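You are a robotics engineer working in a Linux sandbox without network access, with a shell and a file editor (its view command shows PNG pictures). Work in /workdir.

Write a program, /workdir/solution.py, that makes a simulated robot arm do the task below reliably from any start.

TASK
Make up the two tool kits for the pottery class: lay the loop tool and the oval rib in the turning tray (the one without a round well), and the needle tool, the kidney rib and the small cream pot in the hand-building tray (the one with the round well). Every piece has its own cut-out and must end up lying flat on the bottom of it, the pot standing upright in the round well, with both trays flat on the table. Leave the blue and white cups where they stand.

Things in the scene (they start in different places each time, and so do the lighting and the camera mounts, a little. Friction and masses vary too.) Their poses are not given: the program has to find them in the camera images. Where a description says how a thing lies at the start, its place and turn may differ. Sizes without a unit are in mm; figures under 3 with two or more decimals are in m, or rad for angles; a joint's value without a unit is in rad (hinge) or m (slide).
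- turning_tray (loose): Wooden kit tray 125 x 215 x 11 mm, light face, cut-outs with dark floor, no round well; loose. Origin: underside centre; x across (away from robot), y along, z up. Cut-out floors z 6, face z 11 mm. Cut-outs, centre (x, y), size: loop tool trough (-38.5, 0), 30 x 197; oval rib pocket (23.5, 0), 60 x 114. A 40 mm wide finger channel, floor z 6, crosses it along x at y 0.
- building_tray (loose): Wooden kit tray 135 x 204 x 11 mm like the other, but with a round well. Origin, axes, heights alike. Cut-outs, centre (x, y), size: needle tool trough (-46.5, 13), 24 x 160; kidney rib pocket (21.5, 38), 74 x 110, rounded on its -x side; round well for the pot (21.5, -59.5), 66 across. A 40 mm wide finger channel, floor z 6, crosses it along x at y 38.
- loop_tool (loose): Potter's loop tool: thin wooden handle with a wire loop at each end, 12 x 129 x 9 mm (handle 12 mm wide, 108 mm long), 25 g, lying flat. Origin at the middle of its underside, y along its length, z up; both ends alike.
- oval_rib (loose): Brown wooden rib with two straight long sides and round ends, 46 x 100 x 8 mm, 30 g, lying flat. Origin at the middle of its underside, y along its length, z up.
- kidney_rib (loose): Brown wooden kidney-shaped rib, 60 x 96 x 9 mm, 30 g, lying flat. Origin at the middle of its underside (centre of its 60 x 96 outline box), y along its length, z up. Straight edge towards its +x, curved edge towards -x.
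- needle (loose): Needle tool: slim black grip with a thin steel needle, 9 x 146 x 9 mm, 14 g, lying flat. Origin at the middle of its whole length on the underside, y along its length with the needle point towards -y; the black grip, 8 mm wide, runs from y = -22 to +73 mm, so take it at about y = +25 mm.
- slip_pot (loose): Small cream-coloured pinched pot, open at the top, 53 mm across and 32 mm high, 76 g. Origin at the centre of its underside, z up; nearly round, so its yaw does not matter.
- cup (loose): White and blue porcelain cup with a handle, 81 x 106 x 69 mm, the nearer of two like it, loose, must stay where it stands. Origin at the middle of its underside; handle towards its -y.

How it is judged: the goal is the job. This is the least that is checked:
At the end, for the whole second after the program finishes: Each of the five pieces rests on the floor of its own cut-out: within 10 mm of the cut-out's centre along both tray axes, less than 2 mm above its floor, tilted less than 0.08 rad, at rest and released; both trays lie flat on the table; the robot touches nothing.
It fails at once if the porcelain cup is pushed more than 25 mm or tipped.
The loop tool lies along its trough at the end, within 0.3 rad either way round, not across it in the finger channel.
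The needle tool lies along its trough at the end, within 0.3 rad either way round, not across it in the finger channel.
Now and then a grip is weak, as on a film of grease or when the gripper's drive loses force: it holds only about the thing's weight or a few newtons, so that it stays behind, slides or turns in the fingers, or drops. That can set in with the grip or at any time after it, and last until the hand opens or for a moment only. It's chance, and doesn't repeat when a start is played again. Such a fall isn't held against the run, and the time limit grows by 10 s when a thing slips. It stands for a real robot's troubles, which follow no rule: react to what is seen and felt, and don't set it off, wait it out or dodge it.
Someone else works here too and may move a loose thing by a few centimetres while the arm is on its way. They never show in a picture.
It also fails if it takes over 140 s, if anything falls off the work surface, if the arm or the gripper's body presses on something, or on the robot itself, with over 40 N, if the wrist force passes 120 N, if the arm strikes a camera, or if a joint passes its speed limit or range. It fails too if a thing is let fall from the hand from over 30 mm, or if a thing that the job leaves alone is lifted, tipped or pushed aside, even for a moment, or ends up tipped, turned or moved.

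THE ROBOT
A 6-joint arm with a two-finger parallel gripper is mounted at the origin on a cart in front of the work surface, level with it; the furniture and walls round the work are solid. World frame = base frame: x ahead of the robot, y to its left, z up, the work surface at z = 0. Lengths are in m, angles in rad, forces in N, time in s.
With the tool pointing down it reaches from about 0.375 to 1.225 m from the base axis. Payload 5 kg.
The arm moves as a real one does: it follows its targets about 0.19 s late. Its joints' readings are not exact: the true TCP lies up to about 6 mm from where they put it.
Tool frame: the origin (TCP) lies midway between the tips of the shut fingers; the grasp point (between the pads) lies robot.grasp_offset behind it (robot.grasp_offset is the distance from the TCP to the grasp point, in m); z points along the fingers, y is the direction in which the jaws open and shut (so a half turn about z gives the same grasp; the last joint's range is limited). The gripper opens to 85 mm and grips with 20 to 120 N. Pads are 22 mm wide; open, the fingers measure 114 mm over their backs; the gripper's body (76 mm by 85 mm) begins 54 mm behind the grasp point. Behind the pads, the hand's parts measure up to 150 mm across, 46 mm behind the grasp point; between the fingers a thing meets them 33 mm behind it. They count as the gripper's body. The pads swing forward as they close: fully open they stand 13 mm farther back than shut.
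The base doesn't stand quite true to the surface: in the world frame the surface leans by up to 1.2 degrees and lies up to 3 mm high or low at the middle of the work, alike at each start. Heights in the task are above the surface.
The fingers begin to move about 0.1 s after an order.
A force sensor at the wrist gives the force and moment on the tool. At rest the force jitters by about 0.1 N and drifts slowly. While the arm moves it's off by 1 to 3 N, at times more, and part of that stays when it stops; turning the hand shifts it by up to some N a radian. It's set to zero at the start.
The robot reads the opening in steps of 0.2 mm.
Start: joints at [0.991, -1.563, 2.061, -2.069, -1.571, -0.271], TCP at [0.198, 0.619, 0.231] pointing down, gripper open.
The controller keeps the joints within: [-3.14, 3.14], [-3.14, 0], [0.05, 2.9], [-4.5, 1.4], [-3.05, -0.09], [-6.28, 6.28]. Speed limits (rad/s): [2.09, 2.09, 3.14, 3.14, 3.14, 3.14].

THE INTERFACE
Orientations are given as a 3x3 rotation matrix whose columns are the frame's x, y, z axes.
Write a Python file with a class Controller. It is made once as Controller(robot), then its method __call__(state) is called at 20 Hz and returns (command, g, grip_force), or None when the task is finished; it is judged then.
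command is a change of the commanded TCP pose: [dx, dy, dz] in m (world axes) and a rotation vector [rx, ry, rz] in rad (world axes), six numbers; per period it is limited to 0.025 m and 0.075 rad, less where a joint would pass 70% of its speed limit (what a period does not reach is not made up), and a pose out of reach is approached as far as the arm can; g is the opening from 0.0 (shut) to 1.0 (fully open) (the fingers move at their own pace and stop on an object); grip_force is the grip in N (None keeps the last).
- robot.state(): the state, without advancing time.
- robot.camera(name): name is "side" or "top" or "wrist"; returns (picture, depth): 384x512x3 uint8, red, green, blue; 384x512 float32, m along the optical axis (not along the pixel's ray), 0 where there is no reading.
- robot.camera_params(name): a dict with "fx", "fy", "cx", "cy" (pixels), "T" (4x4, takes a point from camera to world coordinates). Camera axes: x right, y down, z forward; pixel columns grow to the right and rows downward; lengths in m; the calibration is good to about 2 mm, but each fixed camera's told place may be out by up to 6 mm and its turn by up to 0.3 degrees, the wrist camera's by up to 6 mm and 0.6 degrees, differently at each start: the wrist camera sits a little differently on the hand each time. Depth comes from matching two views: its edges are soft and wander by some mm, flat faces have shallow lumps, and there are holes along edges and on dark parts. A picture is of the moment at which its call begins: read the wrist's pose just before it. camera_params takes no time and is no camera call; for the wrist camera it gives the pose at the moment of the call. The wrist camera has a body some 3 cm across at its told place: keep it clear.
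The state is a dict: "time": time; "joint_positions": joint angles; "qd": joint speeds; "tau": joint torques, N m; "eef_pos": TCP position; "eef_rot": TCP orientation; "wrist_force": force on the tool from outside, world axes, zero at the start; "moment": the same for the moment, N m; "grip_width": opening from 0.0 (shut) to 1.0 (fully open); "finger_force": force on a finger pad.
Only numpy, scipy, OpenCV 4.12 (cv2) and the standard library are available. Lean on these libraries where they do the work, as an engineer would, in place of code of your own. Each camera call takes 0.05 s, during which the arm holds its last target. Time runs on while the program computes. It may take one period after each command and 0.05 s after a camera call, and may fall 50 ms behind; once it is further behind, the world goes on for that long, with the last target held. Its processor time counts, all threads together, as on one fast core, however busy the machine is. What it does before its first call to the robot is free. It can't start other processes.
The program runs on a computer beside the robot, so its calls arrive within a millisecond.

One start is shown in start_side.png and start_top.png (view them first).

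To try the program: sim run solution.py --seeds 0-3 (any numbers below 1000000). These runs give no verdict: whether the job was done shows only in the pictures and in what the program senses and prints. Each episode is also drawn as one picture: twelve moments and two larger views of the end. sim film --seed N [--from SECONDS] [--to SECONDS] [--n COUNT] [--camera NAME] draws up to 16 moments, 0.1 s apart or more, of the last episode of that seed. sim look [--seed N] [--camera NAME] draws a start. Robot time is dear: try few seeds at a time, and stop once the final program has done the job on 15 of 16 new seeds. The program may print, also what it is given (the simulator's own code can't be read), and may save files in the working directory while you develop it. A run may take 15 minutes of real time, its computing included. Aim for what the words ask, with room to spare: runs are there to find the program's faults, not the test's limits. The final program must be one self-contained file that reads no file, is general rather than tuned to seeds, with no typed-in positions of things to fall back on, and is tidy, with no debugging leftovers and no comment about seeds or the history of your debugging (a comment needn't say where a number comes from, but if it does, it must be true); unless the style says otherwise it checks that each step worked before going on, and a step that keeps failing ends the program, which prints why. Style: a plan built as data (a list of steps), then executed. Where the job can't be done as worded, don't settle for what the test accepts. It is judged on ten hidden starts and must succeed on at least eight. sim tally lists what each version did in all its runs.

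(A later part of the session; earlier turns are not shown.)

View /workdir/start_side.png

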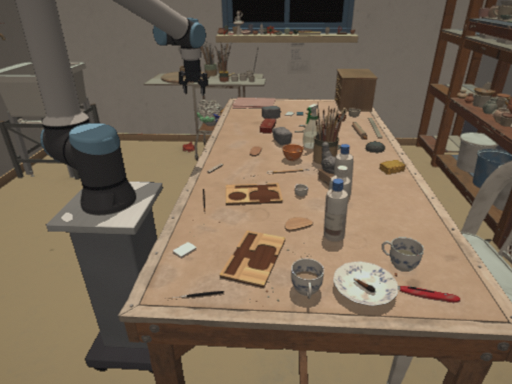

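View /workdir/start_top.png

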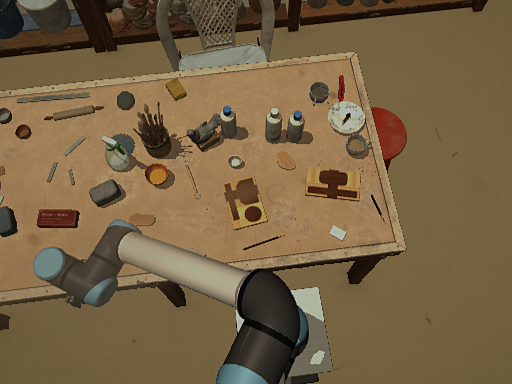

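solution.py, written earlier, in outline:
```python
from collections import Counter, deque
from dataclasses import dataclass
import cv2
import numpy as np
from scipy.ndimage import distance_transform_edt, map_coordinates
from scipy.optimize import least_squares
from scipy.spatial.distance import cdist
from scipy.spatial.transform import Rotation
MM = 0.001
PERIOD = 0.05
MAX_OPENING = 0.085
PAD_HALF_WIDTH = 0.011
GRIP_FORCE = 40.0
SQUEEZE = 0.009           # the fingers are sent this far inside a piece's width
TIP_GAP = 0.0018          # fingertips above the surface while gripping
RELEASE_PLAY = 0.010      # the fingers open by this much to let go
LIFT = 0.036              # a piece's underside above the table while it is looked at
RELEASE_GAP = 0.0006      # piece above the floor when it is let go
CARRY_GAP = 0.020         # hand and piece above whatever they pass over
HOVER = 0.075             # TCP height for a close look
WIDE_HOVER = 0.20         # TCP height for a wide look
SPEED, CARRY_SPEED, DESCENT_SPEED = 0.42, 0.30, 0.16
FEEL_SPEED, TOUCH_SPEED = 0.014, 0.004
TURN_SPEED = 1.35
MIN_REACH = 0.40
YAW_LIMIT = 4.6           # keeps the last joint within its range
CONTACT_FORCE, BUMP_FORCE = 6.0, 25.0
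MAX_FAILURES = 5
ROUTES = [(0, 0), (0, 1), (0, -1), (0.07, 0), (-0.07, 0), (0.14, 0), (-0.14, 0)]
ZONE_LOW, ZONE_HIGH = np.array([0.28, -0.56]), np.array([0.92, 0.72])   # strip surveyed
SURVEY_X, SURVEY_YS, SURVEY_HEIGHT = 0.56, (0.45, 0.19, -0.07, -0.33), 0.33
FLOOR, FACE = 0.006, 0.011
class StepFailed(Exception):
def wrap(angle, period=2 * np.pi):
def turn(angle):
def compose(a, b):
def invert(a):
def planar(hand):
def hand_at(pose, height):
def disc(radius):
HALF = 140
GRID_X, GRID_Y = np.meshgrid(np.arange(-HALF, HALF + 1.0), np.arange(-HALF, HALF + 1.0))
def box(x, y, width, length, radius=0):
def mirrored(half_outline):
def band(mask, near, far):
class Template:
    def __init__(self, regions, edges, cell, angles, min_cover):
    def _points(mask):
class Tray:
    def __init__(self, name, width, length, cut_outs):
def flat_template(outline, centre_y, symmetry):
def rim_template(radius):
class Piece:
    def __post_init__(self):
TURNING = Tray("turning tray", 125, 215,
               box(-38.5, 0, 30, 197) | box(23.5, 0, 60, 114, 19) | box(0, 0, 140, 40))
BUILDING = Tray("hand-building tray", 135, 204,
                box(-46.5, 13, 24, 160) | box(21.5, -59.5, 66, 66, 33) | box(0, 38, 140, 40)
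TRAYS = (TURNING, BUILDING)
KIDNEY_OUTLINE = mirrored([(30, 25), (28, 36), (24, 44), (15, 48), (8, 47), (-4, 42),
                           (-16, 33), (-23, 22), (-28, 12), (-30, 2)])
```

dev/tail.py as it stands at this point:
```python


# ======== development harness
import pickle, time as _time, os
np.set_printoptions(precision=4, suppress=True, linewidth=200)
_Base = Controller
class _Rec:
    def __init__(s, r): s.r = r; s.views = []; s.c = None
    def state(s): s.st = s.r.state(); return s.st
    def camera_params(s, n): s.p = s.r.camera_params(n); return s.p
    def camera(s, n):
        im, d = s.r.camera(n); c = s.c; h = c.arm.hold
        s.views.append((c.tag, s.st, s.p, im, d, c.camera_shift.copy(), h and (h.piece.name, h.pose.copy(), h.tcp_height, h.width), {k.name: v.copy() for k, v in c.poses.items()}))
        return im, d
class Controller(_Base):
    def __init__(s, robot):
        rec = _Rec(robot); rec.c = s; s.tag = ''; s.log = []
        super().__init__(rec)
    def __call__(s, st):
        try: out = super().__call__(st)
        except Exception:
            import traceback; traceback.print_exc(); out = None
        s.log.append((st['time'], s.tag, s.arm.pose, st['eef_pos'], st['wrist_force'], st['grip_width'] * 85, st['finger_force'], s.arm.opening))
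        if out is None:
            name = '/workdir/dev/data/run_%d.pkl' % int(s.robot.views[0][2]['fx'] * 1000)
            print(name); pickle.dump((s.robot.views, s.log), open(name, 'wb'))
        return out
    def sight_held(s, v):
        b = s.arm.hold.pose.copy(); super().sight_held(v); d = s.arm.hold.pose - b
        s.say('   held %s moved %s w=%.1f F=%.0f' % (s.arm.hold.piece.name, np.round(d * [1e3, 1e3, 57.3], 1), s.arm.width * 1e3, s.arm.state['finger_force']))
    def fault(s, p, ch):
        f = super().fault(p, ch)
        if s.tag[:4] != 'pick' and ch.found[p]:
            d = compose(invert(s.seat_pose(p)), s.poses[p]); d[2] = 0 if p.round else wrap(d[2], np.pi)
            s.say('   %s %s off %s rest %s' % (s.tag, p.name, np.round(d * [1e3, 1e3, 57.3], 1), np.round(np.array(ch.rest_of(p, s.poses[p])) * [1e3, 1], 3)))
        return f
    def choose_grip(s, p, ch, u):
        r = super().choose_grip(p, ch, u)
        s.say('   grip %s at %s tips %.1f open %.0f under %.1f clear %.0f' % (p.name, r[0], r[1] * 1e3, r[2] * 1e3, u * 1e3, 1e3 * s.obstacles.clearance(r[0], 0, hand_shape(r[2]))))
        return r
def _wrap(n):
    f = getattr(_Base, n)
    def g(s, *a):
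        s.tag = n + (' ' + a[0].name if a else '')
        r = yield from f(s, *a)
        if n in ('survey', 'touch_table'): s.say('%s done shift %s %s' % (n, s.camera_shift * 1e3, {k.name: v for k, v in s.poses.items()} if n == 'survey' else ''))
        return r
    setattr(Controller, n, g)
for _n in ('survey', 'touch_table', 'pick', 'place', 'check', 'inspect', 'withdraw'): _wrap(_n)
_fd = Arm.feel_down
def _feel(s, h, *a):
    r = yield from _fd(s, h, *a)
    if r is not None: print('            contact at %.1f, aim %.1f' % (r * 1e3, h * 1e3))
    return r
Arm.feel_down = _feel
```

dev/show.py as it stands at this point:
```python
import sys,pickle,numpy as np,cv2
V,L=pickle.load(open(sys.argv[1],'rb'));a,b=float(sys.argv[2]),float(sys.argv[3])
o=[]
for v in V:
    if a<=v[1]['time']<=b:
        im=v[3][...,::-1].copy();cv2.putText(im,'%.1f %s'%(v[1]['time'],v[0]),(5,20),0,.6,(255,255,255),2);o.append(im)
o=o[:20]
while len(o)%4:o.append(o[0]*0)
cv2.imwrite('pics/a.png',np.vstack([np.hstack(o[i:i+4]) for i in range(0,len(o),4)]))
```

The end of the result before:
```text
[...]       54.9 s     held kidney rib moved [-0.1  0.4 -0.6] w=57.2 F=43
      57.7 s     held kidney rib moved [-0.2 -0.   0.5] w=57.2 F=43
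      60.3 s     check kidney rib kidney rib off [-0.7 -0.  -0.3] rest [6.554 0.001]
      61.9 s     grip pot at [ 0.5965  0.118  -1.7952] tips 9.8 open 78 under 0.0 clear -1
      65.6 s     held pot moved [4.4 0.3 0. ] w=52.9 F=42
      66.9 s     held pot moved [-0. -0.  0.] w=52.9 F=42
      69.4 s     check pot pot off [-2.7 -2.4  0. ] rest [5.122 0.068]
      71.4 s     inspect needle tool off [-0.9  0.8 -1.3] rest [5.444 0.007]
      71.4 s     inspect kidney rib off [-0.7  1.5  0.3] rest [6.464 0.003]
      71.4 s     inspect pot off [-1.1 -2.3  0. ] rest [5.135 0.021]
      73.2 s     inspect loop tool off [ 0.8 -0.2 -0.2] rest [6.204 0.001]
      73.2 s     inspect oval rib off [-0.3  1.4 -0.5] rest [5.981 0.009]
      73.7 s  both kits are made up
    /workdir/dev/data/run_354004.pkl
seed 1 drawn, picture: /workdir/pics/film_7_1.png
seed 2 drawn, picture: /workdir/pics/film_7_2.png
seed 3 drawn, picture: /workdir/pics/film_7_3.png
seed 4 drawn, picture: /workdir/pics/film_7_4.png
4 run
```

```bash
cd /workdir; mv dev/data/run_354004.pkl dev/data/run_s4.pkl; sed -i "s|int(s.robot.views\[0\]\[2\]\['fx'\] \* 1000)|int(_time.time() * 10 % 1e6)|" dev/tail.py
cat solution.py dev/tail.py > dev/sv.py; cat >> dev/sv.py <<'E'
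PLAN[:] = [("survey", None)]
MAX_FAILURES = 1
Controller.recover = lambda s: iter(())
E
sim run dev/sv.py --seeds 1,2,5-14 > dev/sv.txt; grep -v 'peaks\|printed\|drawn' dev/sv.txt | cut -c1-80
```

```text
seed 1: ran (7.82 s, 1.32 s of it while the program computed)
       5.2 s  survey: cannot find the loop tool
       5.2 s  giving up: 'survey' keeps failing (cannot find the loop tool)
    /workdir/dev/data/run_156054.pkl
seed 2: ran (8.49 s, 1.99 s of it while the program computed)
       5.2 s  survey: cannot find the pot
       5.2 s  giving up: 'survey' keeps failing (cannot find the pot)
    /workdir/dev/data/run_156061.pkl
seed 5: ran (8.56 s, 2.06 s of it while the program computed)
       5.2 s  survey: cannot find the pot
       5.2 s  giving up: 'survey' keeps failing (cannot find the pot)
    /workdir/dev/data/run_156082.pkl
seed 6: ran (8.07 s, 1.57 s of it while the program computed)
       5.2 s  survey: cannot find the oval rib
       5.2 s  giving up: 'survey' keeps failing (cannot find the oval rib)
    /workdir/dev/data/run_156076.pkl
seed 7: ran (8.51 s, 2.01 s of it while the program computed)
       5.2 s  survey done shift [-0.0148  1.4556  0.    ] {'turning tray': array
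       5.2 s  both kits are made up
    /workdir/dev/data/run_156175.pkl
seed 8: ran (8.57 s, 2.08 s of it while the program computed)
       5.2 s  survey done shift [1.6657 1.8656 0.    ] {'turning tray': array([0
       5.2 s  both kits are made up
    /workdir/dev/data/run_156218.pkl
seed 9: ran (8.22 s, 1.72 s of it while the program computed)
       5.2 s  survey: cannot find the needle tool
       5.2 s  giving up: 'survey' keeps failing (cannot find the needle tool)
    /workdir/dev/data/run_156226.pkl
seed 10: ran (8.26 s, 1.76 s of it while the program computed)
       5.2 s  survey: cannot find the needle tool
       5.2 s  giving up: 'survey' keeps failing (cannot find the needle tool)
    /workdir/dev/data/run_156206.pkl
seed 11: ran (8.16 s, 1.66 s of it while the program computed)
       5.2 s  survey: cannot find the needle tool
       5.2 s  giving up: 'survey' keeps failing (cannot find the needle tool)
    /workdir/dev/data/run_156309.pkl
seed 12: ran (8.59 s, 2.09 s of it while the program computed)
       5.2 s  survey done shift [-1.9777  0.1703  0.    ] {'turning tray': array
       5.2 s  both kits are made up
    /workdir/dev/data/run_156320.pkl
seed 13: ran (7.83 s, 1.33 s of it while the program computed)
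       5.2 s  survey: cannot find the loop tool
       5.2 s  giving up: 'survey' keeps failing (cannot find the loop tool)
    /workdir/dev/data/run_156332.pkl
seed 14: ran (7.83 s, 1.33 s of it while the program computed)
       5.2 s  survey: cannot find the loop tool
       5.2 s  giving up: 'survey' keeps failing (cannot find the loop tool)
    /workdir/dev/data/run_156335.pkl
12 run
```

```bash
cd /workdir; python3 - <<'E'
import re,os
t=open('dev/sv.txt').read()
for s,f in re.findall(r'seed (\d+): ran.*?(/workdir\S+pkl)',t,re.S): os.rename(f,f'dev/data/sv_{s}.pkl')
E
cat > dev/off3.py <<'E'
import sys,pickle,time,numpy as np,cv2,glob
sys.path.insert(0,'/workdir')
import solution as S
np.set_printoptions(precision=3,suppress=True)
class R:
    def __init__(s,v): s.v=v
    def state(s): return s.v[1]
    def camera_params(s,n): return s.v[2]
    def camera(s,n): return s.v[3],s.v[4]
oq=S.HeightMap._quality;Q=[]
def q(s,t,e,p):
    r=oq(s,t,e,p);a=[(round(float(g*v[v!=0].mean()),1) if (v!=0).mean()>.15 else None) for c,g,pt in t.regions for v in [s.read(e[c],p,pt,0)]];Q.append((p,round(float(r),2),a));return r
S.HeightMap._quality=q
o=[]
for sd in sys.argv[1:]:
    V,L=pickle.load(open(f'dev/data/sv_{sd}.pkl','rb'));c=S.Controller(R(V[0]));sm=[]
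    for v in V[1:]:
        w=S.View(R(v),v[5]);p=w.scene();c.obstacles.update(w,p);sm.append(w.samples(p))
    ch=S.HeightMap(sm,S.ZONE_LOW,S.ZONE_HIGH)
    z=cv2.applyColorMap(np.clip((ch.heights+.002)/.02*255,0,255).astype('u1'),cv2.COLORMAP_JET);z[~ch.known]=0
    print('seed',sd)
    for th in S.TRAYS+S.PIECES:
        Q.clear();p=c.poses[th]=ch.find_tray(th) if th in S.TRAYS else ch.find_piece(th,c.support(ch,th))
        if p is None:
            print('  MISS',th.name)
            for x in Q[:4]:print('      ',*x)
        else:
            cl=''
            if th in S.PIECES and not th.round: cl=[round(1e3*c.obstacles.clearance(S.compose(p,(0,th.grip_y,t)),0,S.hand_shape(th.opening))) for t in(-np.pi/2,np.pi/2)]
            print('  ',th.name,p,[(x[1],min(y for y in x[2] if y is not None)) for x in Q if x[1]>0],cl)
            cv2.circle(z,((p[:2]-ch.origin)*1e3).astype(int),6,(255,255,255),-1)
    o.append(cv2.resize(z.transpose(1,0,2)[::-1,::-1].copy(),None,fx=.75,fy=.75,interpolation=cv2.INTER_AREA))
cv2.imwrite('pics/a.png',np.vstack([np.hstack(o[i:i+2]) for i in range(0,min(8,len(o)//2*2),2)]))
E
python3 dev/off3.py 1 2 5 6 9 10 13 14
```

View /workdir/pics/a.png

```text
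seed 1
   turning tray [ 0.546 -0.169  0.193] [(0.95, 0.9)] 
   hand-building tray [0.444 0.167 1.005] [(0.94, 0.9)] 
  MISS loop tool
       [ 0.646 -0.35   1.269] 0.0 [1.0, 1.0, 0.7, 1.0, 1.0, 1.0, 1.0, 1.0, -0.3, 1.0, 1.0]
       [0.345 0.028 0.221] 0.0 [-0.5, 0.8, 0.8, 0.9, 0.9, 0.7, 1.0, 1.0, 0.8, 1.0, 1.0]
       [0.339 0.272 2.654] 0.0 [1.0, 1.0, 1.0, 1.0, -0.1, 0.9, 1.0, -0.9, -1.0, 1.0, 1.0]
       [0.661 0.654 0.346] 0.0 [1.0, 1.0, 0.7, 0.7, 1.0, 1.0, None, 1.0, -0.8, 0.2, 1.0]
   oval rib [0.643 0.263 1.252] [(1.0, 1.0)] [41, 44]
  MISS needle tool
       [ 0.633 -0.346  4.409] 0.98 [1.0, 1.0, 0.7, 1.0, 1.0, 1.0, 1.0, 1.0, 1.0, 1.0, 1.0]
       [0.356 0.302 2.654] 0.0 [1.0, 1.0, 0.7, 1.0, 0.1, 1.0, 1.0, -0.9, 0.5, 1.0, 0.1]
       [0.346 0.023 0.218] 0.0 [-0.6, 1.0, 0.9, 0.9, 0.8, 0.6, 1.0, 1.0, 0.8, 1.0, 1.0]
       [0.802 0.172 0.526] 0.0 [1.0, 1.0, 0.9, 1.0, 0.4, 0.9, 1.0, None, -0.6, 1.0, 0.7]
   kidney rib [0.699 0.084 4.255] [(0.98, 0.9), (0.85, 0.4)] [64, 35]
   pot [0.557 0.353 0.   ] [(0.98, 0.9)] 
seed 2
   turning tray [0.436 0.142 0.113] [(0.96, 0.9)] 
   hand-building tray [ 0.51  -0.154  2.642] [(0.97, 0.9)] 
   loop tool [0.63  0.22  1.272] [(0.98, 0.9)] [69, 100]
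   oval rib [0.656 0.052 0.532] [(0.99, 0.9)] [72, 100]
   needle tool [ 0.687 -0.153  3.365] [(0.97, 0.8)] [-1, -1]
   kidney rib [0.565 0.426 4.631] [(1.0, 1.0), (0.87, 0.5)] [51, 51]
  MISS pot
       [0.862 0.262 0.   ] 0.0 [0.0, 0.9, 0.7]
       [ 0.548 -0.377  0.   ] 0.0 [0.9, None, 1.0]
       [ 0.807 -0.393  0.   ] 0.0 [0.1, 0.9, 0.2]
       [ 0.83  -0.359  0.   ] 0.0 [0.1, 0.7, 0.3]
seed 5
   turning tray [ 0.452 -0.172  6.216] [(0.96, 0.9)] 
   hand-building tray [0.453 0.16  3.576] [(0.95, 0.9)] 
   loop tool [0.707 0.011 1.62 ] [(0.99, 1.0)] [37, 44]
   oval rib [0.419 0.506 1.256] [(1.0, 1.0)] [100, 100]
   needle tool [ 0.636 -0.102  0.759] [(0.98, 0.8)] [62, 100]
   kidney rib [0.606 0.208 1.816] [(1.0, 1.0)] [100, 100]
  MISS pot
       [ 0.767 -0.439  0.   ] 0.0 [0.4, 0.8, -0.2]
       [ 0.823 -0.355  0.   ] 0.0 [0.1, 0.3, 0.4]
       [ 0.808 -0.379  0.   ] 0.0 [0.0, 0.8, 0.3]
       [0.842 0.112 0.   ] 0.0 [0.8, None, 0.3]
seed 6
   turning tray [0.466 0.146 6.143] [(0.96, 0.9)] 
   hand-building tray [ 0.478 -0.204  0.168] [(0.97, 0.9), (0.42, 0.2)] 
   loop tool [0.595 0.122 2.94 ] [(0.98, 0.9)] [100, 100]
  MISS oval rib
       [ 0.697 -0.143  0.163] 0.0 [1.0, 1.0, 0.8, 1.0, 0.9, 1.0, 1.0, -0.9, 0.9, 1.0, 0.9]
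       [0.851 0.537 1.919] 0.0 [1.0, 1.0, 0.8, 1.0, -0.4, 1.0, 1.0, None, 0.6, 1.0, 0.3]
       [ 0.582 -0.127  1.686] 0.0 [1.0, 1.0, 1.0, 1.0, 1.0, 0.5, 1.0, 0.6, -1.0, 1.0, 1.0]
       [ 0.337 -0.292  2.487] 0.0 [1.0, 1.0, 1.0, 1.0, 1.0, 0.4, 1.0, 1.0, -1.0, 1.0, 1.0]
   needle tool [0.539 0.378 2.501] [(0.98, 0.9)] [77, 77]
   kidney rib [ 0.704 -0.141  3.294] [(0.99, 0.9)] [-7, -7]
   pot [ 0.593 -0.124  0.   ] [(0.96, 0.9), (0.26, 0.5)] 
seed 9
   turning tray [ 0.505 -0.13   0.128] [(0.97, 0.9)] 
   hand-building tray [0.52  0.234 5.713] [(0.96, 0.9)] 
   loop tool [ 0.554 -0.392  2.009] [(0.51, 0.9)] [41, 41]
   oval rib [0.597 0.065 1.061] [(1.0, 1.0)] [100, 100]
  MISS needle tool
       [ 0.63  -0.183  6.016] 0.97 [1.0, 1.0, 0.8, 1.0, 1.0, 1.0, 1.0, 1.0, 1.0, 1.0, 1.0]
       [0.331 0.274 5.809] 0.0 [1.0, 1.0, 0.5, 1.0, 0.2, 1.0, 1.0, -0.7, 0.7, 1.0, -0.1]
       [0.348 0.028 3.371] 0.0 [-0.7, 0.6, 0.9, 0.9, 0.8, 0.9, 1.0, 1.0, 0.8, 0.9, 1.0]
       [0.804 0.172 0.487] 0.0 [1.0, 1.0, 0.8, 1.0, 0.0, 1.0, 1.0, None, 0.3, 1.0, 0.8]
   kidney rib [0.481 0.427 6.17 ] [(1.0, 1.0), (0.89, 0.6)] [79, 79]
   pot [0.677 0.251 0.   ] [(1.0, 1.0), (0.25, 0.3)] 
seed 10
   turning tray [0.497 0.108 5.833] [(0.95, 0.9)] 
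   hand-building tray [ 0.504 -0.245  5.859] [(0.95, 0.9)] 
   loop tool [ 0.653 -0.211  2.394] [(0.97, 0.9)] [27, 52]
   oval rib [0.609 0.312 2.713] [(0.99, 0.9)] [51, 51]
  MISS needle tool
       [ 0.631 -0.235  5.548] 0.0 [1.0, -0.8, 1.0, 1.0, 1.0, 1.0, 1.0, 1.0, 1.0, 0.9, 0.8]
       [0.355 0.307 2.663] 0.0 [1.0, 1.0, 0.5, 1.0, 0.4, 1.0, 1.0, -0.7, 0.7, 1.0, -0.0]
       [0.337 0.064 3.357] 0.0 [1.0, -0.2, 0.7, 1.0, 1.0, 0.8, 1.0, 1.0, 0.8, 0.9, 0.9]
       [0.78  0.211 3.651] 0.0 [1.0, 1.0, 0.1, 0.8, 1.0, 1.0, None, 1.0, 1.0, 0.2, 1.0]
   kidney rib [0.474 0.455 3.399] [(1.0, 1.0)] [92, 92]
   pot [0.648 0.109 0.   ] [(0.98, 1.0)] 
seed 13
   turning tray [ 0.47  -0.159  5.8  ] [(0.97, 0.9)] 
   hand-building tray [0.475 0.16  2.74 ] [(0.96, 0.9)] 
  MISS loop tool
       [0.512 0.452 2.248] 0.0 [1.0, 1.0, 0.6, 1.0, 1.0, 1.0, 1.0, 1.0, -0.0, 1.0, 1.0]
       [0.352 0.015 0.214] 0.0 [0.9, -0.6, 0.8, 1.0, 1.0, 0.7, 1.0, 1.0, 0.9, 0.9, 0.9]
       [0.342 0.275 2.664] 0.0 [1.0, 1.0, 1.0, 1.0, 0.0, 0.9, 1.0, -0.7, -1.0, 1.0, 1.0]
       [0.668 0.649 0.461] 0.0 [1.0, 1.0, -0.5, 0.6, 1.0, 0.9, None, 1.0, 0.9, -0.1, 1.0]
   oval rib [ 0.625 -0.053  0.831] [(1.0, 1.0)] [66, 100]
   needle tool [0.499 0.442 5.389] [(0.98, 0.8)] [74, 74]
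   kidney rib [ 0.671 -0.277  1.775] [(1.0, 1.0), (0.9, 0.5), (0.89, 0.5)] [25, 25]
   pot [0.668 0.27  0.   ] [(1.0, 1.0)] 
seed 14
   turning tray [ 0.514 -0.104 -0.015] [(0.96, 0.9)] 
   hand-building tray [0.492 0.209 5.918] [(0.96, 0.9)] 
  MISS loop tool
       [0.444 0.474 1.105] 0.0 [1.0, 1.0, 0.7, 1.0, 1.0, 1.0, 1.0, 1.0, -0.0, 1.0, 1.0]
       [0.344 0.034 0.215] 0.0 [-0.4, 1.0, 0.9, 1.0, 0.8, 0.8, 1.0, 1.0, 0.7, 1.0, 1.0]
       [0.345 0.286 2.638] 0.0 [1.0, 1.0, 0.0, 1.0, 0.4, 1.0, 1.0, -0.8, -0.1, 1.0, 0.6]
       [0.663 0.649 0.418] 0.0 [1.0, 1.0, -0.3, 0.7, 1.0, 1.0, None, 1.0, 0.9, 0.1, 1.0]
   oval rib [ 0.662 -0.14   2.986] [(1.0, 1.0)] [24, 24]
  MISS needle tool
       [0.467 0.462 1.105] 0.99 [1.0, 1.0, 0.9, 1.0, 1.0, 1.0, 1.0, 1.0, 1.0, 1.0, 1.0]
       [0.356 0.306 2.638] 0.0 [1.0, 1.0, 0.5, 1.0, 0.2, 1.0, 1.0, -0.8, 0.7, 1.0, 0.2]
       [0.346 0.024 0.209] 0.0 [-0.6, 1.0, 0.9, 0.9, 0.8, 0.8, 1.0, 1.0, 0.7, 1.0, 1.0]
       [0.782 0.208 3.643] 0.66 [1.0, 1.0, 0.2, 0.8, 1.0, 1.0, None, 1.0, 0.9, 0.3, 1.0]
   kidney rib [0.657 0.298 1.346] [(1.0, 1.0), (0.87, 0.4)] [3, 3]
   pot [0.665 0.104 0.   ] [(0.98, 0.9)]
```

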